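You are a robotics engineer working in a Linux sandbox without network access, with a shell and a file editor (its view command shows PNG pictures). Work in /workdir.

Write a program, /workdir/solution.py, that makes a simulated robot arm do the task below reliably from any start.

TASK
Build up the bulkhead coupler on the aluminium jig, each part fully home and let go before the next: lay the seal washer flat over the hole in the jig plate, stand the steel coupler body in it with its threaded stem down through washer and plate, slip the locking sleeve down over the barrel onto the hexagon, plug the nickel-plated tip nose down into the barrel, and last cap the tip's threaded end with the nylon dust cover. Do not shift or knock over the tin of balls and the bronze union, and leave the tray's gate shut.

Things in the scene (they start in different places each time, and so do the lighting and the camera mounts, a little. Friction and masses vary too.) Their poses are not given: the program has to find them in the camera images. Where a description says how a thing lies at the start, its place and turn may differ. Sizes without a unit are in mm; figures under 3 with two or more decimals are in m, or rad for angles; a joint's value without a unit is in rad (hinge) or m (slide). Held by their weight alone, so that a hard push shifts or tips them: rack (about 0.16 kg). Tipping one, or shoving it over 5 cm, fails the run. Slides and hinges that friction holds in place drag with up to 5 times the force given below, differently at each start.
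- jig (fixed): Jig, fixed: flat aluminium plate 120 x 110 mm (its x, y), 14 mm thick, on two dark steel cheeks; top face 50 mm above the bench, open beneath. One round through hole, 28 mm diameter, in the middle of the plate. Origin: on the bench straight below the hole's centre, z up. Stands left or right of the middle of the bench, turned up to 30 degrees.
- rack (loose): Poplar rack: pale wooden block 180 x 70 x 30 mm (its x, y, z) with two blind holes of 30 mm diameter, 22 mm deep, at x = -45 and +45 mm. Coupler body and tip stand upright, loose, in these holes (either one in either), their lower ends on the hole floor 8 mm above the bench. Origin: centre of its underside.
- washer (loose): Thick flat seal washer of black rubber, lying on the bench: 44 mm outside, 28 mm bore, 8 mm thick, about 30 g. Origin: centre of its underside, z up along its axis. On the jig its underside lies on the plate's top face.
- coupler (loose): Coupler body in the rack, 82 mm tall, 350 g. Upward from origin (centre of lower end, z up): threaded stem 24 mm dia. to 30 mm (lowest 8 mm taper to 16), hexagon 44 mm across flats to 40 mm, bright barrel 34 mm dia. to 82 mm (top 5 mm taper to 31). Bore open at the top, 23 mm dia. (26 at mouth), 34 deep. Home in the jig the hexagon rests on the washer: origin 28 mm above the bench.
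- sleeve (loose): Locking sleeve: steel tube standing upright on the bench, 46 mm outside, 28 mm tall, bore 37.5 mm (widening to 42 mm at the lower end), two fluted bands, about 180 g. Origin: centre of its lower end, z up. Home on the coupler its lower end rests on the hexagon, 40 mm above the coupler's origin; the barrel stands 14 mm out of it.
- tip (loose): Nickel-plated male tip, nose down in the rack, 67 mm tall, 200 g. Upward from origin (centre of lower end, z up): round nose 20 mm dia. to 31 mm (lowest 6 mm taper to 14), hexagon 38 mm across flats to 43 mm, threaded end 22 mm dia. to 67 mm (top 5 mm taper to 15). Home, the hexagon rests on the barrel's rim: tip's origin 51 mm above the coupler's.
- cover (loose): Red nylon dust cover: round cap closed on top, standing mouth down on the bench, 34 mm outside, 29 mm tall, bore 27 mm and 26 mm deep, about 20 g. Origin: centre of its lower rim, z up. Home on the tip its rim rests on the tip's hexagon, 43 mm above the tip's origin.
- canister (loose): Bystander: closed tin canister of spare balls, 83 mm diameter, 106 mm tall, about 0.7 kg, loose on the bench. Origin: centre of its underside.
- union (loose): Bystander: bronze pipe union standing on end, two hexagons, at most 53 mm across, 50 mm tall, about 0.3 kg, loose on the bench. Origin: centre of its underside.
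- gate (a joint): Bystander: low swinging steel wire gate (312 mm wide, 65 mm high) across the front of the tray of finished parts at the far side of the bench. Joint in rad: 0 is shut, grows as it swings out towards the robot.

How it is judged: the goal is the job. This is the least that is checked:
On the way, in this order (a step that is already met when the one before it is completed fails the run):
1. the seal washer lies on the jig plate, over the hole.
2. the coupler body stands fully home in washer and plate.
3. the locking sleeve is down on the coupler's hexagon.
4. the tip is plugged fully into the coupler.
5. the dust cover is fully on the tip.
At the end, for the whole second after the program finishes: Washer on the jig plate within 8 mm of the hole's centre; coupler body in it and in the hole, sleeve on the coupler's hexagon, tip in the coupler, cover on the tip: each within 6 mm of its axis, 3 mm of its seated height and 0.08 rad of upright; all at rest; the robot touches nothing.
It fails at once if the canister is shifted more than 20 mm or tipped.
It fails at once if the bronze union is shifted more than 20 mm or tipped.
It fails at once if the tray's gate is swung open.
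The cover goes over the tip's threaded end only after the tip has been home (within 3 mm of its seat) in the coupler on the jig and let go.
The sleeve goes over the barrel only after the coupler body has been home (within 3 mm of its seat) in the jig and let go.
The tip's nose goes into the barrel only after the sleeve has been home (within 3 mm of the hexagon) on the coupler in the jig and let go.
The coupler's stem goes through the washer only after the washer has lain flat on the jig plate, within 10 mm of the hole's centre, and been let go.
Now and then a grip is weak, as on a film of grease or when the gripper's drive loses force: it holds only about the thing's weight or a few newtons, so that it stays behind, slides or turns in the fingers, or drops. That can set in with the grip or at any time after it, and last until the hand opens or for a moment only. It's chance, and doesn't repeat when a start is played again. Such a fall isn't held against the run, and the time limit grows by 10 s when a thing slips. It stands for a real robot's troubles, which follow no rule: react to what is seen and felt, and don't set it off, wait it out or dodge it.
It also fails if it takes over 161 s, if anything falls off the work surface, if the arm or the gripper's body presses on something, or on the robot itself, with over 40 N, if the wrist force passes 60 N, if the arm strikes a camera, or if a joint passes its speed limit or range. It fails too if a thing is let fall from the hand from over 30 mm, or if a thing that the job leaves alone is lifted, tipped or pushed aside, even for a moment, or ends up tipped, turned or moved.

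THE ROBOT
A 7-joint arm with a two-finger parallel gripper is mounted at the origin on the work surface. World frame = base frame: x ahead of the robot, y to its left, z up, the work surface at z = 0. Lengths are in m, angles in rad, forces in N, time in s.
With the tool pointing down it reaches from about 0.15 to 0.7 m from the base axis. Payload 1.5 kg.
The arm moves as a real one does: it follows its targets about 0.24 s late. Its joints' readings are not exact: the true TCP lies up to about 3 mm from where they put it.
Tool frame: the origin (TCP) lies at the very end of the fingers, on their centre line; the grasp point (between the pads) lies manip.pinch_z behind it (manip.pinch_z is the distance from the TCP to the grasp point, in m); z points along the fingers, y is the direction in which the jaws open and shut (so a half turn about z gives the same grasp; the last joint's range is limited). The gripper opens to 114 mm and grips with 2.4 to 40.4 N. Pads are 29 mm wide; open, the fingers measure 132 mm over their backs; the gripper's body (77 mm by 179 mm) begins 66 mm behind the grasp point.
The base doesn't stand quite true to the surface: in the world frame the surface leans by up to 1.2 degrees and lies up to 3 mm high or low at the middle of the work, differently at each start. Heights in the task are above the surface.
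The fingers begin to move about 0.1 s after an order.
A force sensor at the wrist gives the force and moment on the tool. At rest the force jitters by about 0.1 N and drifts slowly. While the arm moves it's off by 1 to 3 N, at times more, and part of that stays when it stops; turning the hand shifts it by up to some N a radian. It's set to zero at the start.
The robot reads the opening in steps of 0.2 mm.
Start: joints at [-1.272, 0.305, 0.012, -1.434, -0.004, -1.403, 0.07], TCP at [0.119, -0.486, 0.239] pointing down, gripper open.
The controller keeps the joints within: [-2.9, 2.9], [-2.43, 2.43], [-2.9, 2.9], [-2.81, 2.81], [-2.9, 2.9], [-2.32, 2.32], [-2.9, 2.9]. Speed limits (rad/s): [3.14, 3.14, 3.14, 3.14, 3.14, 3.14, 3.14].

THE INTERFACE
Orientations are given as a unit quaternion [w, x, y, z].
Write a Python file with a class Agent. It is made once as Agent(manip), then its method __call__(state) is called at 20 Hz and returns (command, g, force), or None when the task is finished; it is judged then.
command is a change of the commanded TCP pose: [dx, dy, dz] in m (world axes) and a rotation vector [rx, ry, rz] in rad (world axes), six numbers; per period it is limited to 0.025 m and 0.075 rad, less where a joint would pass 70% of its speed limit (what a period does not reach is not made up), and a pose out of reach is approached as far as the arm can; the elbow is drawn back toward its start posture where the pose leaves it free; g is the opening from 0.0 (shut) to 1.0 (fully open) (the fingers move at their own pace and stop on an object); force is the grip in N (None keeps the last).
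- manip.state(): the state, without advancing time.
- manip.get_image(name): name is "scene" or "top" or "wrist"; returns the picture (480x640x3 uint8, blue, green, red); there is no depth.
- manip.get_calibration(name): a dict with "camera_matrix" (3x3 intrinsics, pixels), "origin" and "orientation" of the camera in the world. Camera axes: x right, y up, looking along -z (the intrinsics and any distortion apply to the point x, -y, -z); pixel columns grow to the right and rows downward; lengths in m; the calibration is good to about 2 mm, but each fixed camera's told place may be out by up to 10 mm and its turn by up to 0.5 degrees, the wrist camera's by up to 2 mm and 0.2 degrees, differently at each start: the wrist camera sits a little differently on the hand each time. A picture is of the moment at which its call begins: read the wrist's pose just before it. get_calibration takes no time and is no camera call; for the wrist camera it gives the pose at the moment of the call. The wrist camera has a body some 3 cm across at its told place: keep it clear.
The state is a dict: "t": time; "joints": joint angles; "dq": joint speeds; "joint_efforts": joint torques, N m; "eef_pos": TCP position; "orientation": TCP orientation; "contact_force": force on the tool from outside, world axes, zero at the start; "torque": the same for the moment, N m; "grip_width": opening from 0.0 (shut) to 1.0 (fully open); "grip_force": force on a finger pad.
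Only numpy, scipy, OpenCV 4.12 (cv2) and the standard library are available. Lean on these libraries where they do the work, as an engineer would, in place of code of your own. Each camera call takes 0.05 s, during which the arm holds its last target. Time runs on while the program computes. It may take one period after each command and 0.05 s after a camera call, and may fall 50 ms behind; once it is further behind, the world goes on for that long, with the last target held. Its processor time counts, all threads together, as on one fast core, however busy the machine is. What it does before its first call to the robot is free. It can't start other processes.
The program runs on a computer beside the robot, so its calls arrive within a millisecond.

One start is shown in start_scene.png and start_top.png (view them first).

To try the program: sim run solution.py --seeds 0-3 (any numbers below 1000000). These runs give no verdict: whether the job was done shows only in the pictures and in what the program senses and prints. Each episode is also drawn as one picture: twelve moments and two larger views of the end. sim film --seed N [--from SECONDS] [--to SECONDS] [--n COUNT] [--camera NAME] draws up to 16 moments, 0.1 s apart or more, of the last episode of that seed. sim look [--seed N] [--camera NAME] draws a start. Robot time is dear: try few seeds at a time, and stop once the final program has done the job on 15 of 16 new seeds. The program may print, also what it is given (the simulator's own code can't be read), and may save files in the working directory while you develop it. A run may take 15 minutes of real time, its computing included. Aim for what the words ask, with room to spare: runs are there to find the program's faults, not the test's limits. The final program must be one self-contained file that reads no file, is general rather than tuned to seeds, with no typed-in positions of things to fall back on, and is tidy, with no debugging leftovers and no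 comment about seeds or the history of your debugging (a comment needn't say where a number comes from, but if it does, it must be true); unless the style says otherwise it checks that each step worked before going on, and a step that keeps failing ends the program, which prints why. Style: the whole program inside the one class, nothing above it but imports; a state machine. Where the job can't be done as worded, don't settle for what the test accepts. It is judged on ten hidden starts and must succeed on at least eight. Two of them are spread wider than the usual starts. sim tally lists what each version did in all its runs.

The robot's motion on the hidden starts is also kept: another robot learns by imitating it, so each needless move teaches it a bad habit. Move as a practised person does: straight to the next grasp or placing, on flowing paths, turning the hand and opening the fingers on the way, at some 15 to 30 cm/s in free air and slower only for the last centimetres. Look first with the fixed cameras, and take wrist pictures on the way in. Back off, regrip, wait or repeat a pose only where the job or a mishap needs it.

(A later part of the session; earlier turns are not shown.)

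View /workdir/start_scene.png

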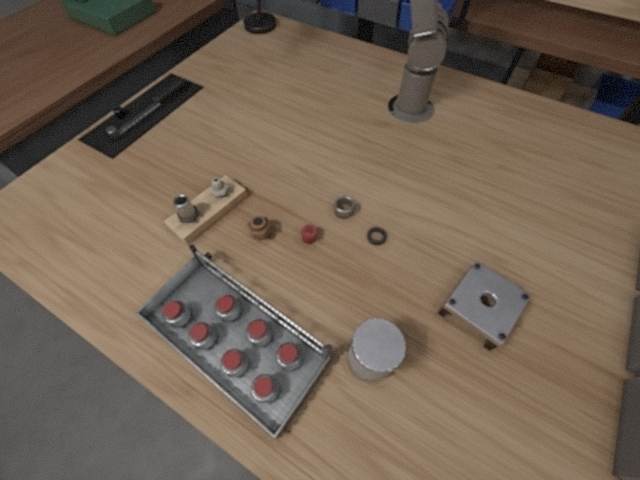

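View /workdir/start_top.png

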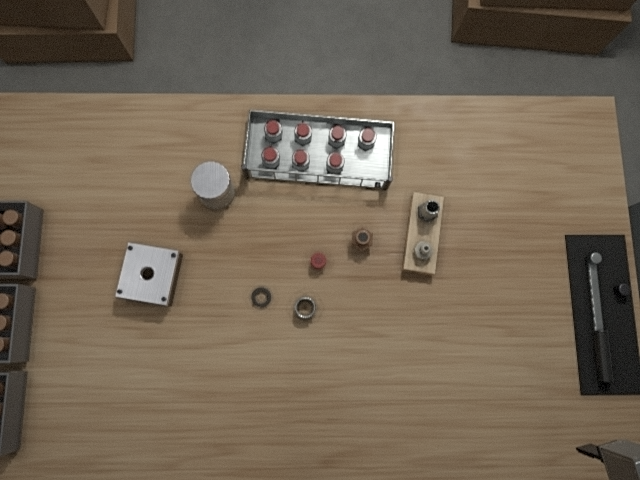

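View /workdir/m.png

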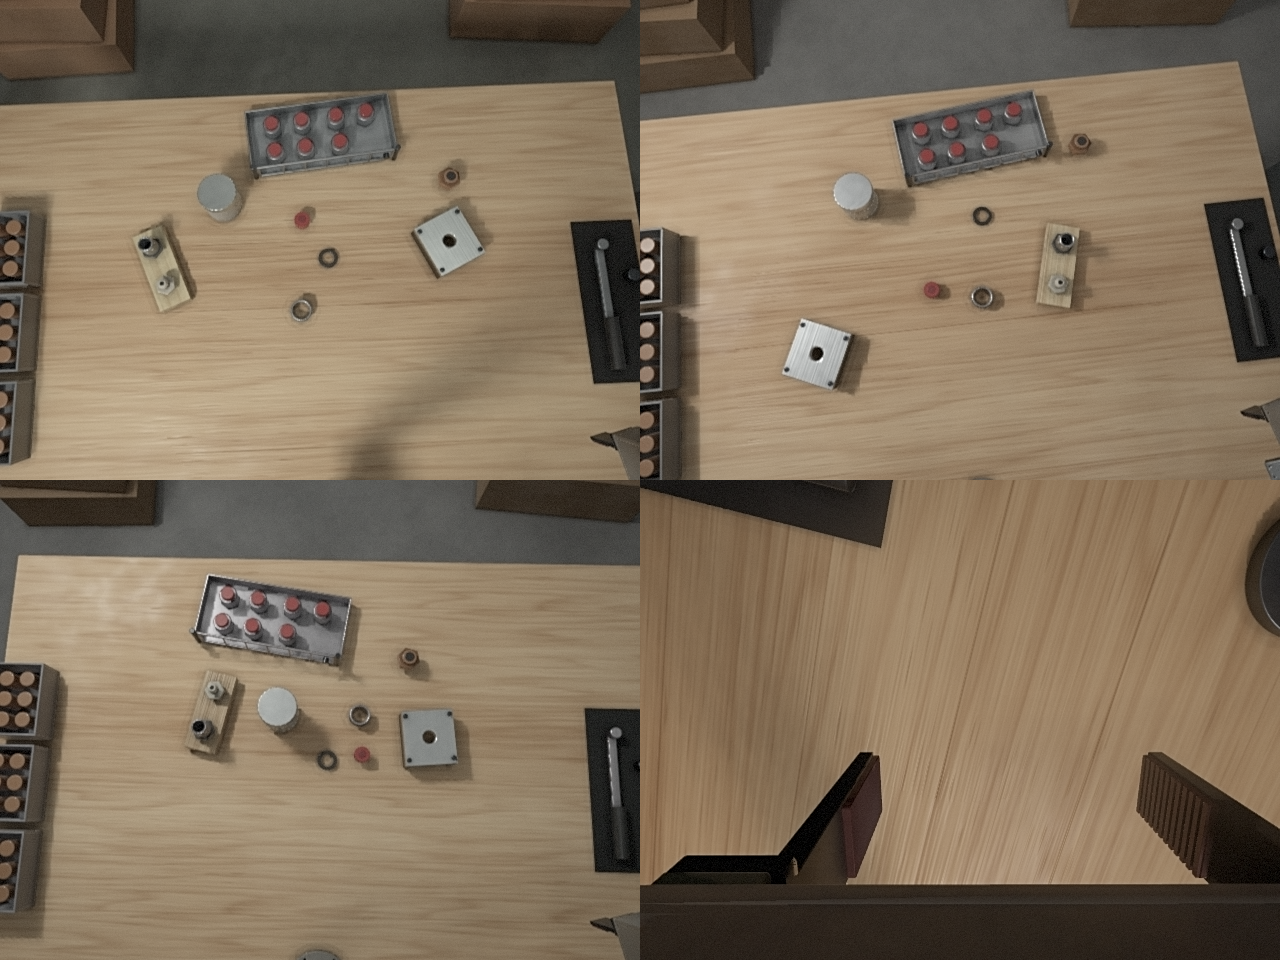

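```bash
cd /workdir; mkdir -p data; cat > probe0.py <<'E'
import numpy as np, pickle, time, os
class Agent:
    def __init__(s, manip):
        s.m=manip
    def __call__(s, state):
        m=s.m
        d={'state':state}
        for n in ('top','scene','wrist'):
            d[n]=(m.get_image(n), m.get_calibration(n))
        k=len([f for f in os.listdir('data') if f.startswith('start')])
        pickle.dump(d,open(f'data/start{k}.pkl','wb'))
        print(k, m.pinch_z)
        if k==0:
            print(state); 
            for n in ('top','scene','wrist'): print(n,d[n][1])
        return None
E
time sim run probe0.py --seeds 0-0; ls data
```

```text
seed 0: ran (1.45 s)
  peaks (forces smoothed over 0.04 s; joint_speed as a share of its limit): {'wrist_N': 0.17, 'joint_speed': 0.0}
  printed:
    0 0.0115
    {'t': 0.0, 'joints': array([-1.27021010e+00,  3.04901362e-01,  1.45916398e-02, -1.43871412e+00,
            1.14946760e-03, -1.40029243e+00,  6.77736483e-02]), 'dq': array([ 0.00321665, -0.00132843, -0.00116193,  0.00016293,  0.00236235,
            0.00282902, -0.00092725]), 'joint_efforts': array([-8.27179212e-02, -1.96838749e+01, -5.12334843e-01,  8.29700412e+00,
           -4.28046459e-01,  3.28700942e-03,  2.05023410e-02]), 'eef_pos': array([ 0.12261472, -0.48368636,  0.23649036]), 'orientation': array([-2.92359761e-03,  7.88682107e-01, -6.14793974e-01,  5.96583593e-04]), 'contact_force': array([0., 0., 0.]), 'torque': array([-0.00350505, -0.00226719, -0.00527215]), 'grip_force': 0.0, 'grip_width': 0.9998949579831933}
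    top {'camera_matrix': array([[528.64399829,   0.        , 316.36254649],
           [  0.        , 528.64399829, 236.08883675],
           [  0.        ,   0.        ,   1.        ]]), 'origin': array([ 0.35791899, -0.0223803 ,  1.16507342]), 'orientation': array([-0.69279706, -0.07365918,  0.06617098,  0.71430243])}
    scene {'camera_matrix': array([[330.20419804,   0.        , 315.72658609],
           [  0.        , 330.20419804, 239.611763  ],
           [  0.        ,   0.        ,   1.        ]]), 'origin': array([0.84455383, 0.20532813, 0.67195272]), 'orientation': array([0.42035744, 0.11589829, 0.21771866, 0.87319287])}
    wrist {'camera_matrix': array([[399.28040664,   0.        , 319.58611072],
           [  0.        , 399.28040664, 237.67907782],
           [  0.        ,   0.        ,   1.        ]]), 'origin': array([ 0.16344362, -0.54836629,  0.40231627]), 'orientation': array([-0.12210395,  0.01366522, -0.12823997,  0.98410284])}
1 run
start0.pkl

real	0m2.637s
user	0m0.021s
sys	0m0.008s
```

```bash
cd /workdir; time sim run probe0.py --seeds 1-23 | grep -v peaks | tr -d '\n'; ls pics; python3 -c "
import cv2,numpy as np,pickle
from scipy.spatial.transform import Rotation as R
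np.set_printoptions(precision=4,suppress=True,linewidth=200)
D=[pickle.load(open(f'data/start{k}.pkl','rb')) for k in range(24)]
q=lambda o:R.from_quat(o,scalar_first=True)
for d in D:
  s=d['state'];Rt=q(s['orientation']);c=d['wrist'][1]
  print(Rt.inv().apply(c['origin']-s['eef_pos']),(Rt.inv()*q(c['orientation'])).as_rotvec(),c['camera_matrix'][0,0].round(1),d['top'][1]['origin'],d['top'][1]['camera_matrix'][0,0].round(),d['scene'][1]['origin'],list(c.keys()))
print((Rt.inv()*q(c['orientation'])).as_matrix(),Rt.as_matrix())
for j in range(2):
  I=[d['top'][0][60:400,60:560] for d in D[12*j:12*j+12]]
  cv2.imwrite(f'm{j}.png',np.vstack([np.hstack(I[i*3:i*3+3]) for i in range(4)]))
"
```

View /workdir/m0.png

View /workdir/m1.png

```text
seed 1: ran (1.45 s)  printed:    3 0.0115seed 2: ran (1.45 s)  printed:    2 0.0115seed 3: ran (1.45 s)  printed:    1 0.0115seed 4: ran (1.45 s)  printed:    4 0.0115seed 5: ran (1.45 s)  printed:    5 0.0115seed 6: ran (1.45 s)  printed:    7 0.0115seed 7: ran (1.45 s)  printed:    6 0.0115seed 8: ran (1.45 s)  printed:    8 0.0115seed 9: ran (1.45 s)  printed:    9 0.0115seed 10: ran (1.45 s)  printed:    10 0.0115seed 11: ran (1.45 s)  printed:    11 0.0115seed 12: ran (1.45 s)  printed:    12 0.0115seed 13: ran (1.45 s)  printed:    13 0.0115seed 14: ran (1.45 s)  printed:    14 0.0115seed 15: ran (1.45 s)  printed:    15 0.0115seed 16: ran (1.45 s)  printed:    16 0.0115seed 17: ran (1.45 s)  printed:    17 0.0115seed 18: ran (1.45 s)  printed:    18 0.0115seed 19: ran (1.45 s)  printed:    19 0.0115seed 20: ran (1.45 s)  printed:    20 0.0115seed 21: ran (1.45 s)  printed:    21 0.0115seed 22: ran (1.45 s)  printed:    22 0.0115seed 23: ran (1.45 s)  printed:    23 0.011523 runlook_1.png
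look_2.png
look_3.png
look_4.png
look_5.png
[ 0.0722 -0.0247 -0.1659] [2.0843 2.085  0.2673] 399.3 [ 0.3579 -0.0224  1.1651] 529.0 [0.8446 0.2053 0.672 ] ['camera_matrix', 'origin', 'orientation']
[ 0.0722 -0.0246 -0.1656] [2.0837 2.0848 0.2679] 399.3 [ 0.339  -0.0057  1.1834] 529.0 [0.8499 0.2039 0.6548] ['camera_matrix', 'origin', 'orientation']
[ 0.0722 -0.0246 -0.1659] [2.0841 2.085  0.2673] 399.3 [0.3448 0.0004 1.1911] 529.0 [0.8595 0.2145 0.6514] ['camera_matrix', 'origin', 'orientation']
[ 0.0723 -0.0247 -0.1659] [2.0843 2.085  0.2674] 399.3 [0.3538 0.0037 1.1847] 529.0 [0.8596 0.191  0.6214] ['camera_matrix', 'origin', 'orientation']
[ 0.0723 -0.0245 -0.1659] [2.084  2.0854 0.2673] 399.3 [ 0.3515 -0.0064  1.1861] 529.0 [0.8668 0.2337 0.6527] ['camera_matrix', 'origin', 'orientation']
[ 0.0722 -0.0246 -0.1659] [2.0841 2.085  0.2672] 399.3 [ 0.3485 -0.0078  1.1695] 529.0 [0.8529 0.1912 0.6552] ['camera_matrix', 'origin', 'orientation']
[ 0.0723 -0.0246 -0.1659] [2.0841 2.0851 0.2672] 399.3 [ 0.3214 -0.0275  1.1636] 529.0 [0.8297 0.1904 0.6337] ['camera_matrix', 'origin', 'orientation']
[ 0.0723 -0.0246 -0.1659] [2.0841 2.0852 0.2674] 399.3 [ 0.3899 -0.0168  1.1805] 529.0 [0.8566 0.2063 0.6586] ['camera_matrix', 'origin', 'orientation']
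[ 0.0723 -0.0237 -0.1659] [2.0823 2.0869 0.2673] 399.3 [0.3757 0.0096 1.1819] 529.0 [0.8829 0.2147 0.6228] ['camera_matrix', 'origin', 'orientation']
[ 0.0723 -0.0247 -0.1659] [2.0843 2.0851 0.2675] 399.3 [0.366  0.0114 1.1891] 529.0 [0.8579 0.2265 0.6317] ['camera_matrix', 'origin', 'orientation']
[ 0.0723 -0.0246 -0.1659] [2.0838 2.0853 0.2672] 399.3 [ 0.3905 -0.0179  1.1944] 529.0 [0.8566 0.2165 0.6497] ['camera_matrix', 'origin', 'orientation']
[ 0.0723 -0.0247 -0.166 ] [2.0843 2.085  0.2673] 399.3 [0.3327 0.0009 1.188 ] 529.0 [0.8333 0.2345 0.6468] ['camera_matrix', 'origin', 'orientation']
[ 0.0723 -0.0246 -0.1659] [2.0841 2.0851 0.2672] 399.3 [0.3381 0.0215 1.1711] 529.0 [0.8408 0.228  0.6621] ['camera_matrix', 'origin', 'orientation']
[ 0.0723 -0.0247 -0.1659] [2.0842 2.0852 0.2674] 399.3 [ 0.386  -0.0069  1.1924] 529.0 [0.875  0.2119 0.6512] ['camera_matrix', 'origin', 'orientation']
[ 0.0722 -0.0247 -0.1659] [2.0843 2.0851 0.2674] 399.3 [0.3568 0.0133 1.1778] 529.0 [0.856  0.2106 0.6449] ['camera_matrix', 'origin', 'orientation']
[ 0.0722 -0.0247 -0.1659] [2.0843 2.0849 0.2673] 399.3 [ 0.3425 -0.0134  1.1853] 529.0 [0.8427 0.179  0.6356] ['camera_matrix', 'origin', 'orientation']
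[ 0.0723 -0.0238 -0.1659] [2.0828 2.0862 0.2669] 399.3 [ 0.3473 -0.0104  1.1878] 529.0 [0.8718 0.2181 0.6343] ['camera_matrix', 'origin', 'orientation']
[ 0.0722 -0.0247 -0.1659] [2.0842 2.0849 0.2673] 399.3 [ 0.3677 -0.0038  1.1717] 529.0 [0.8564 0.1917 0.6563] ['camera_matrix', 'origin', 'orientation']
[ 0.0723 -0.0245 -0.1659] [2.084  2.0852 0.2671] 399.3 [ 0.3391 -0.0203  1.1781] 529.0 [0.8458 0.215  0.637 ] ['camera_matrix', 'origin', 'orientation']
[ 0.0723 -0.0247 -0.1659] [2.0842 2.0851 0.2673] 399.3 [ 0.3588 -0.0163  1.1784] 529.0 [0.8641 0.2034 0.6454] ['camera_matrix', 'origin', 'orientation']
[ 0.0723 -0.0246 -0.1659] [2.0841 2.0852 0.2672] 399.3 [0.3555 0.0329 1.189 ] 529.0 [0.8476 0.2071 0.6689] ['camera_matrix', 'origin', 'orientation']
[ 0.0723 -0.0246 -0.166 ] [2.0841 2.0851 0.2671] 399.3 [0.3898 0.0286 1.18  ] 529.0 [0.8561 0.1992 0.6633] ['camera_matrix', 'origin', 'orientation']
[ 0.0722 -0.025  -0.1659] [2.0847 2.0843 0.2674] 399.3 [ 0.3484 -0.006   1.161 ] 529.0 [0.8598 0.2364 0.6516] ['camera_matrix', 'origin', 'orientation']
[ 0.0723 -0.0247 -0.1659] [2.0842 2.0851 0.2673] 399.3 [0.3505 0.0142 1.195 ] 529.0 [0.8428 0.2254 0.6448] ['camera_matrix', 'origin', 'orientation']
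[[-0.0003  0.9674  0.2531]
 [ 1.      0.0005 -0.0008]
 [-0.0009  0.2531 -0.9674]] [[ 0.2425 -0.9701  0.0039]
 [-0.9702 -0.2425  0.0013]
 [-0.0003 -0.0041 -1.    ]]

real	0m20.708s
user	0m0.027s
sys	0m0.005s
```

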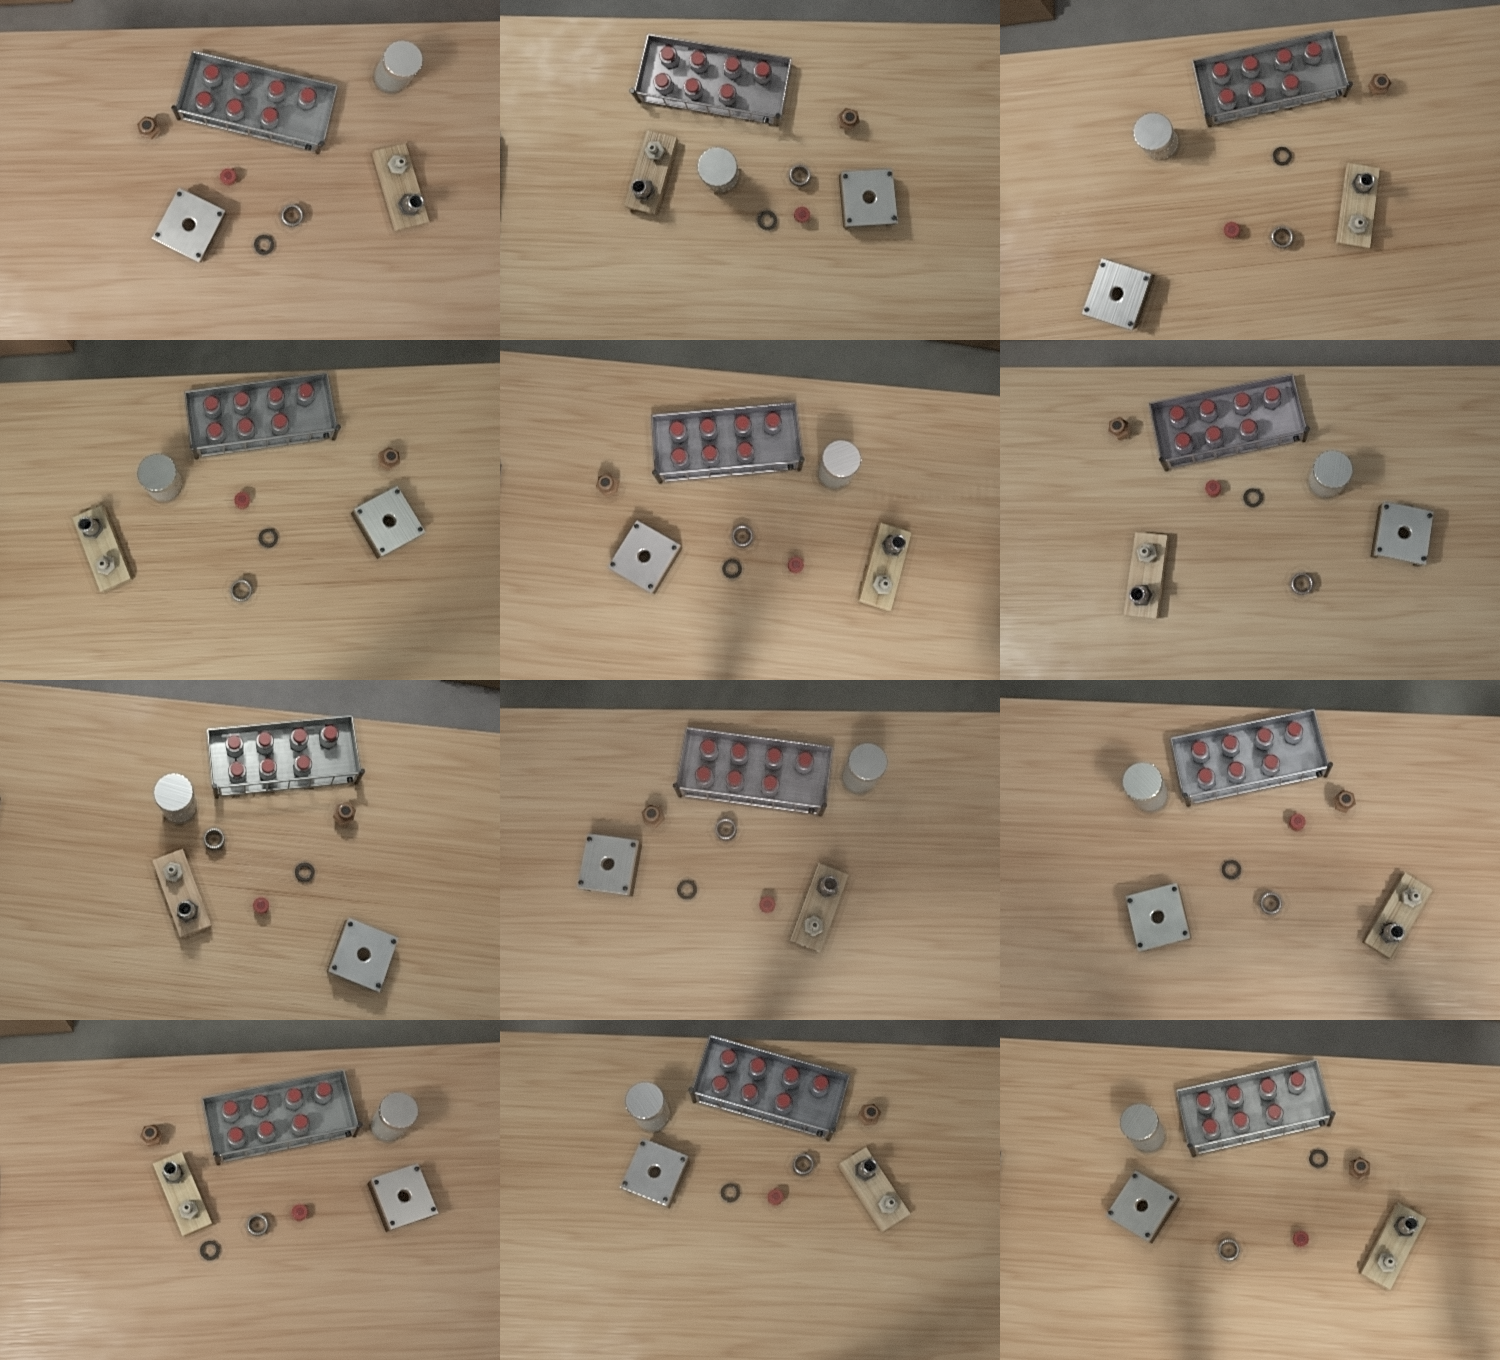

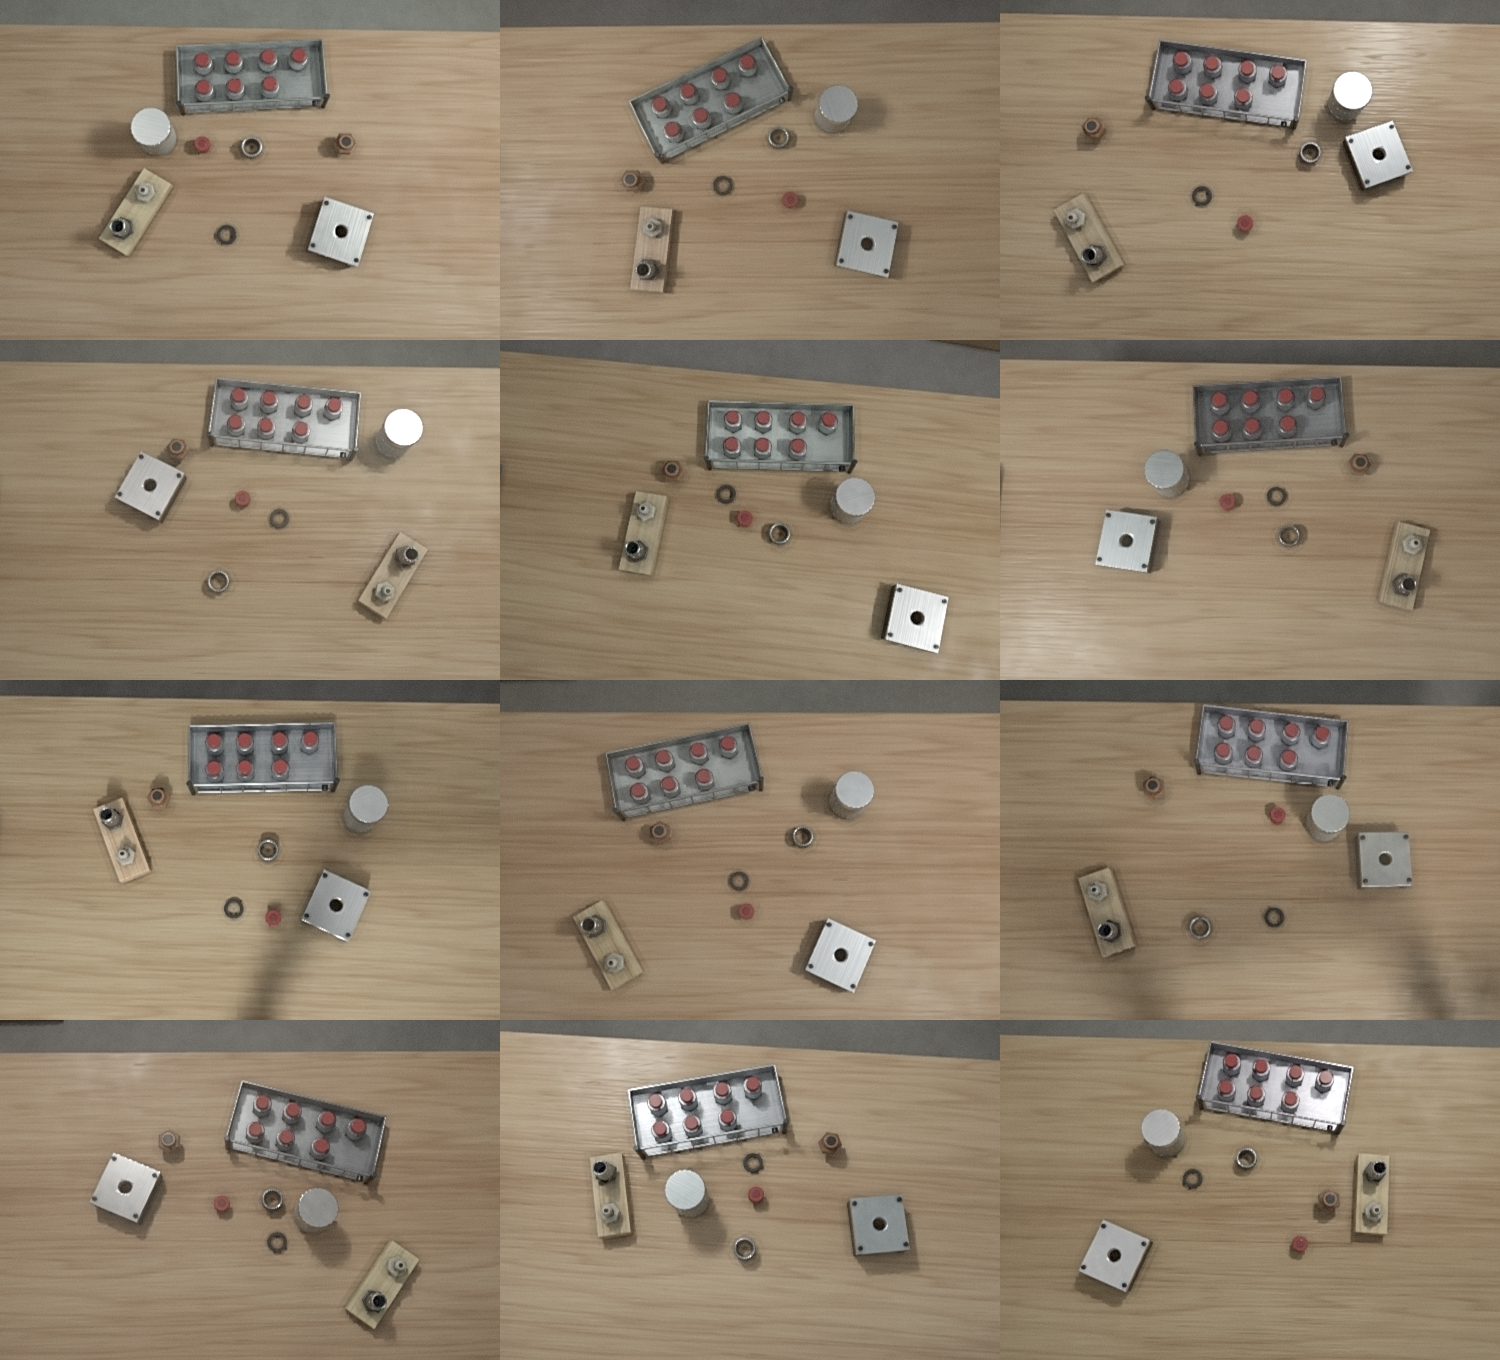

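```bash
cd /workdir; cat > common.py <<'E'
import cv2,numpy as np,pickle,glob
from scipy.spatial.transform import Rotation as R
np.set_printoptions(precision=4,suppress=True,linewidth=200)
def starts(): return [pickle.load(open(f'data/start{k}.pkl','rb')) for k in range(len(glob.glob('data/start*.pkl')))]
def grid(I,n):
    I=list(I)
    while len(I)%n: I.append(I[0]*0)
    return np.vstack([np.hstack(I[i:i+n]) for i in range(0,len(I),n)])
E
python3 -c "
from common import *
D=starts()
out=[]
for k in (7,15,20):
  im=D[k]['top'][0][80:350,110:530]
  f=cv2.GaussianBlur(im.astype(np.float32),(0,0),0.8)+4
  L=np.log(f)
  rb=L[...,2]-L[...,0]; rg=L[...,2]-L[...,1]
  m=np.median(rb);print(m,np.median(rg))
  v=np.dstack([np.clip(rb/m*160,0,255)]*3).astype(np.uint8)
  out+=[cv2.resize(x,None,fx=2.2,fy=2.2,interpolation=cv2.INTER_CUBIC) for x in (im,v)]
cv2.imwrite('m.png',grid(out,2))
"
```

View /workdir/m.png

```text
0.32980704 0.13882804
0.31036997 0.11790323
0.3380487 0.13451552
```

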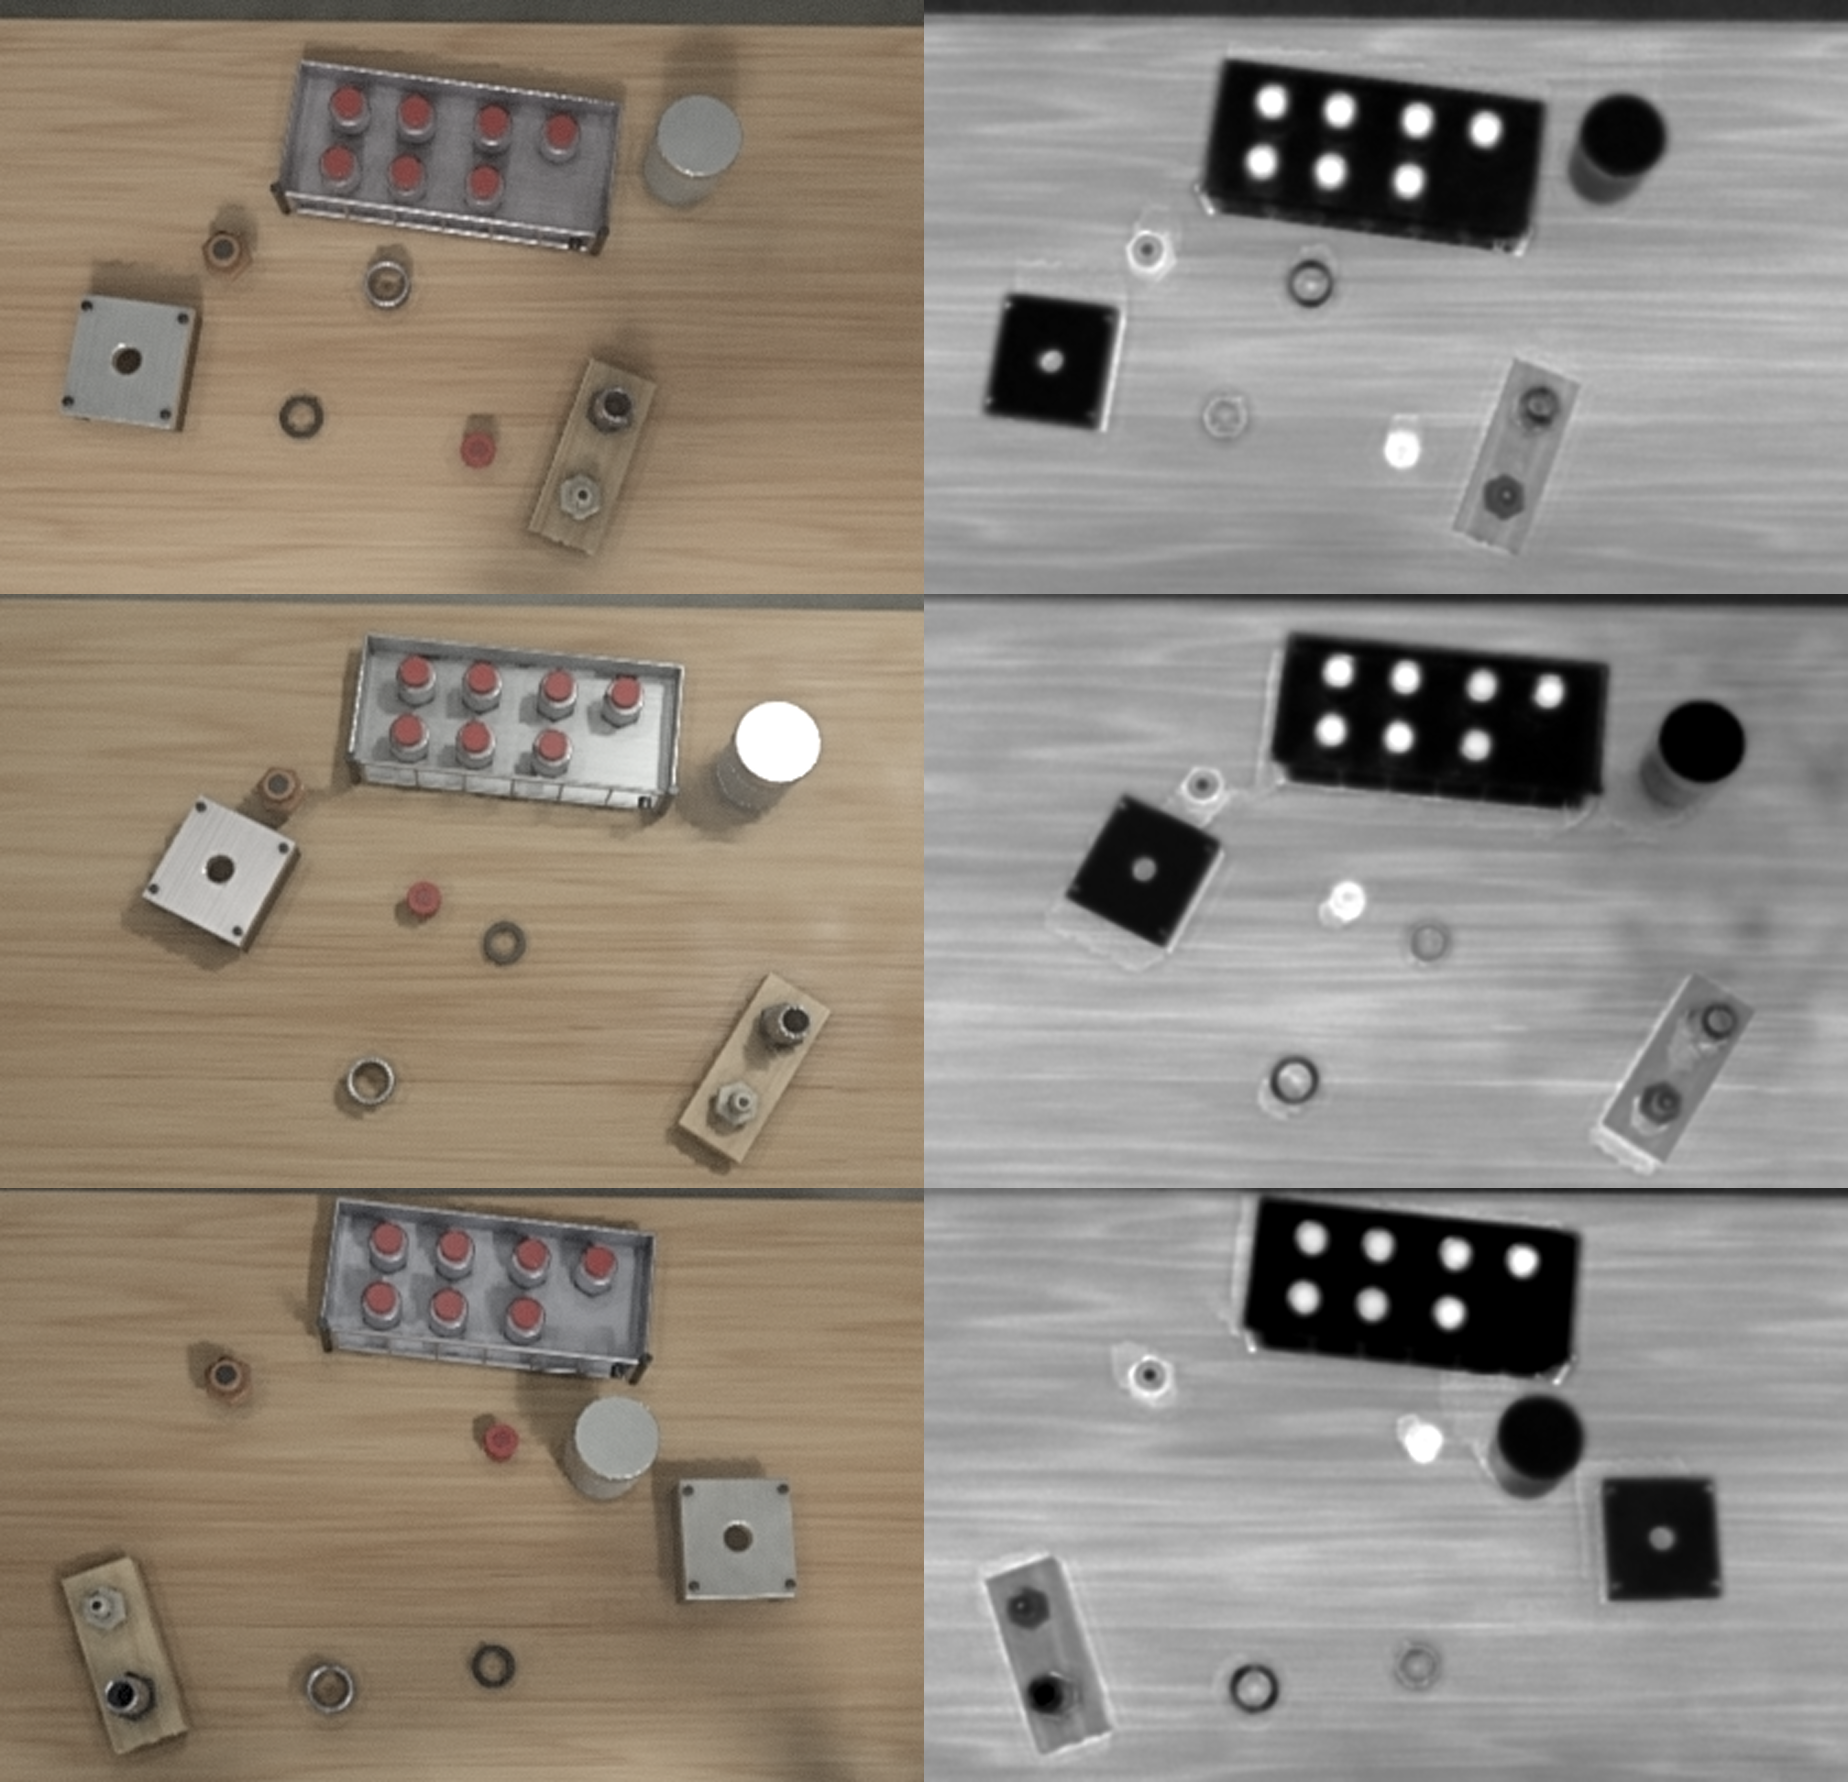

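```bash
cd /workdir; cat > top.py <<'E'
from common import *
import time
class Top:
    CELL=0.002; X0=0.08; Y0=-0.50; NX=350; NY=500
    def cam(s,c):
        return c['camera_matrix'],R.from_quat(c['orientation'],scalar_first=True).as_matrix()*[1,-1,-1],np.array(c['origin'])
    def ortho(s,im,cam):
        K,Rc,o=cam
        A=np.array([[0,s.CELL,s.X0-o[0]],[s.CELL,0,s.Y0-o[1]],[0,0,-o[2]]])
        return cv2.warpPerspective(im,K@Rc.T@A,(s.NY,s.NX),flags=cv2.INTER_LINEAR|cv2.WARP_INVERSE_MAP,borderMode=cv2.BORDER_REPLICATE)
    def ring(s,img,r0,r1):
        n=int(r1/s.CELL+1.5); r=np.hypot(*np.mgrid[-n:n+1,-n:n+1])*s.CELL
        k=(np.clip((r1-r)/s.CELL+.5,0,1)*(np.clip((r-r0)/s.CELL+.5,0,1) if r0 else 1)).astype(np.float32)
        return cv2.filter2D(img,-1,k/k.sum())
    def run(s,im,cal):
        cam=s.cam(cal); o=cam[2]
        O=s.ortho(im,cam); f=O.astype(np.float32)+4
        lum=np.log(f.mean(2))
        L=np.log(cv2.GaussianBlur(f,(0,0),0.7))
        rb=L[...,2]-L[...,0]; rg=L[...,2]-L[...,1]
        warm=rb/np.median(rb); red=rg-np.median(rg)
        grey=np.clip((0.75-warm)/0.4,0,1)
        isred=np.clip((red-0.15)/0.15,0,1)
        X,Y=np.mgrid[:s.NX,:s.NY].astype(np.float32)*s.CELL; X+=s.X0;Y+=s.Y0
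        free=np.ones_like(lum,bool)
        res={}
        def best(name,score,h,r,mask=True):
            sc=np.where(free&mask,score,-9); i=np.unravel_index(sc.argmax(),sc.shape)
            p=np.array([X[i],Y[i]]); d=np.hypot(X-p[0],Y-p[1])
            free[d<r]=False
            res[name]=(o[:2]+(p-o[:2])*(1-h/o[2]),sc[i],np.where(free&mask,score,-9).max(),i)
            return p
        # tray
        caps=(isred>.5)&(s.ring(grey,0.026,0.034)>0.6)
        n,lab,st,cen=cv2.connectedComponentsWithStats(caps.astype(np.uint8))
        cen=cen[1:][st[1:,4]>60]
        solid=cv2.morphologyEx(((grey>.5)|cv2.dilate(caps.astype(np.uint8),np.ones((9,9)))>0).astype(np.uint8),cv2.MORPH_OPEN,np.ones((5,5)))
        bench=(s.ring(1-grey,0,0.1)>0.3)
        notray=s.ring(caps.astype(np.float32),0,0.065)<1e-3
        best('jig',s.ring(grey,0.022,0.052)-s.ring(grey,0.09,0.1)*.5+np.clip(s.ring(lum,0.018,0.026)-s.ring(lum,0,0.012),-1,1),0.05,0.075,notray)
        best('canister',s.ring(grey,0,0.043)-s.ring(grey,0.05,0.062),0.106,0.06,notray)
        rest=(solid>0)&free
        n,lab=cv2.connectedComponents(cv2.morphologyEx(rest.astype(np.uint8),cv2.MORPH_OPEN,np.ones((11,11))))
        k=np.bincount(lab[caps&(lab>0)]).argmax()
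        (cu,cv_),(a,b),ang=cv2.minAreaRect(cen.astype(np.float32))
        near=np.zeros(lab.shape,np.uint8); cv2.fillConvexPoly(near,cv2.boxPoints(((cu,cv_),(a+55,b+55),ang)).astype(np.int32),1)
        box=cv2.minAreaRect(cv2.findNonZero(((lab==k)&(near>0)).astype(np.uint8)))
        m=np.zeros(lab.shape,np.uint8); cv2.fillConvexPoly(m,cv2.boxPoints((box[0],np.add(box[1],14),box[2])).astype(np.int32),1)
        free&=m==0
        free&=s.ring(grey,0,0.05)<0.5
        best('cover',s.ring(red,0,0.014)-s.ring(red,0.022,0.03),0.025,0.035)
        def rim(img,r0,r1,rin,rout):
            a=s.ring(img,r0,r1); return np.minimum(s.ring(img,0,rin)-a,s.ring(img,*rout)-a)
        best('washer',rim(lum,0.016,0.021,0.011,(0.025,0.031))-np.sqrt(np.maximum(s.ring(lum*lum,0.016,0.021)-s.ring(lum,0.016,0.021)**2,0)),0.006,0.04)
        best('sleeve',rim(warm,0.019,0.024,0.013,(0.029,0.035)),0.028,0.04)
        best('union',s.ring(red,0.012,0.022)-s.ring(red,0.032,0.04)+0.3*(s.ring(red,0.012,0.022)-s.ring(red,0,0.007)),0.045,0.045)
        p=best('coupler',s.ring(lum,0.03,0.04)-s.ring(lum,0,0.011)+0.5*(s.ring(warm,0.03,0.04)-s.ring(warm,0,0.018)),0.088,0.04)
        c=res['coupler'][0]; c=o[:2]+(c-o[:2])/(1-0.055/o[2])
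        best('tip',s.ring(warm,0.026,0.034)-s.ring(warm,0,0.019),0.055,0.04,abs(np.hypot(X-c[0],Y-c[1])-0.094)<0.012)
        return res,O,box
if __name__=='__main__':
    out=[];T=Top()
    for k,d in enumerate(starts()):
        t=time.process_time();res,O,box=T.run(*d['top']);t=time.process_time()-t
        print(k,' '.join(f"{n[:3]} {v[1]:.2f}/{v[2]:.2f}" for n,v in res.items()),np.round(box[1]),round(np.linalg.norm(res['tip'][0]-res['coupler'][0]),4),round(t,2))
        for n,v in res.items(): cv2.putText(O,n[:3],(v[3][1]+8,v[3][0]),0,.45,(255,0,0),1);cv2.circle(O,v[3][::-1],1,(0,255,0),-1)
        cv2.polylines(O,[cv2.boxPoints(box).astype(np.int32)],1,(0,255,255))
        out.append(O[40:,30:-30])
    for j in range(0,len(out),24): cv2.imwrite(f'm{j//24}.png',grid(out[j:j+24],4))
E
python3 top.py
```

View /workdir/m0.png

```text
0 jig 2.00/1.06 can 0.46/0.28 cov 0.36/0.07 was 0.57/0.03 sle 0.57/0.11 uni 0.10/0.06 cou 1.83/0.48 tip 0.59/0.10 [ 49. 174.] 0.0891 0.28
1 jig 2.00/1.02 can 0.98/0.62 cov 0.37/0.07 was 0.52/0.00 sle 0.51/0.12 uni 0.11/0.05 cou 2.13/0.85 tip 0.49/0.11 [55. 33.] 0.09 0.21
Traceback (most recent call last):
  File "/workdir/top.py", line 64, in <module>
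    t=time.process_time();res,O,box=T.run(*d['top']);t=time.process_time()-t
                                    ~~~~~^^^^^^^^^^^
  File "/workdir/top.py", line 44, in run
    k=np.bincount(lab[caps&(lab>0)]).argmax()
ValueError: attempt to get argmax of an empty sequence
```

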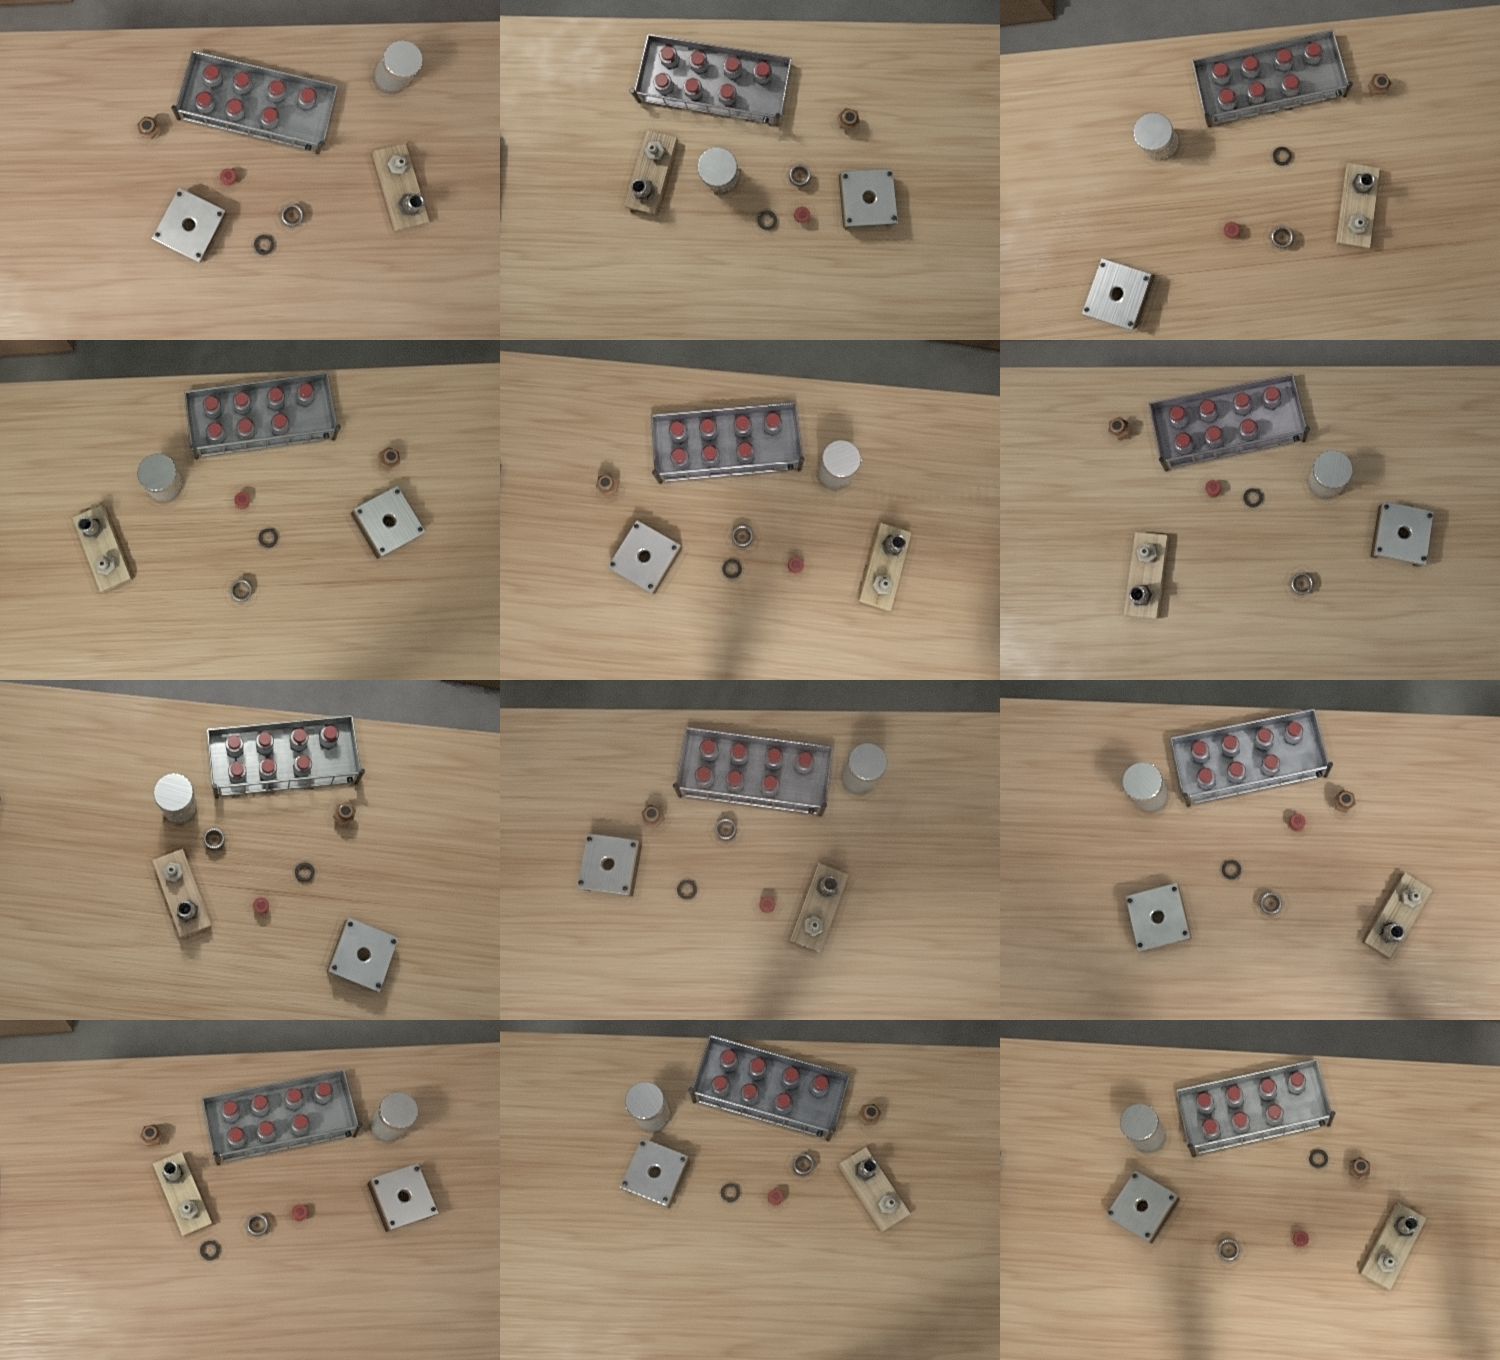

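```bash
cd /workdir; python3 -c "
from top import *
T=Top();T.NX=410;out=[]
for d in starts()[:6]:
  O=T.ortho(d['top'][0],T.cam(d['top'][1]));f=O.astype(np.float32)+4
  L=np.log(cv2.GaussianBlur(f,(0,0),0.7));rg=L[...,2]-L[...,1];rg-=np.median(rg)
  out+=[O,np.dstack([np.clip(rg*400+80,0,255)]*3).astype(np.uint8)]
cv2.imwrite('m.png',grid(out,4))"
```

View /workdir/m.png

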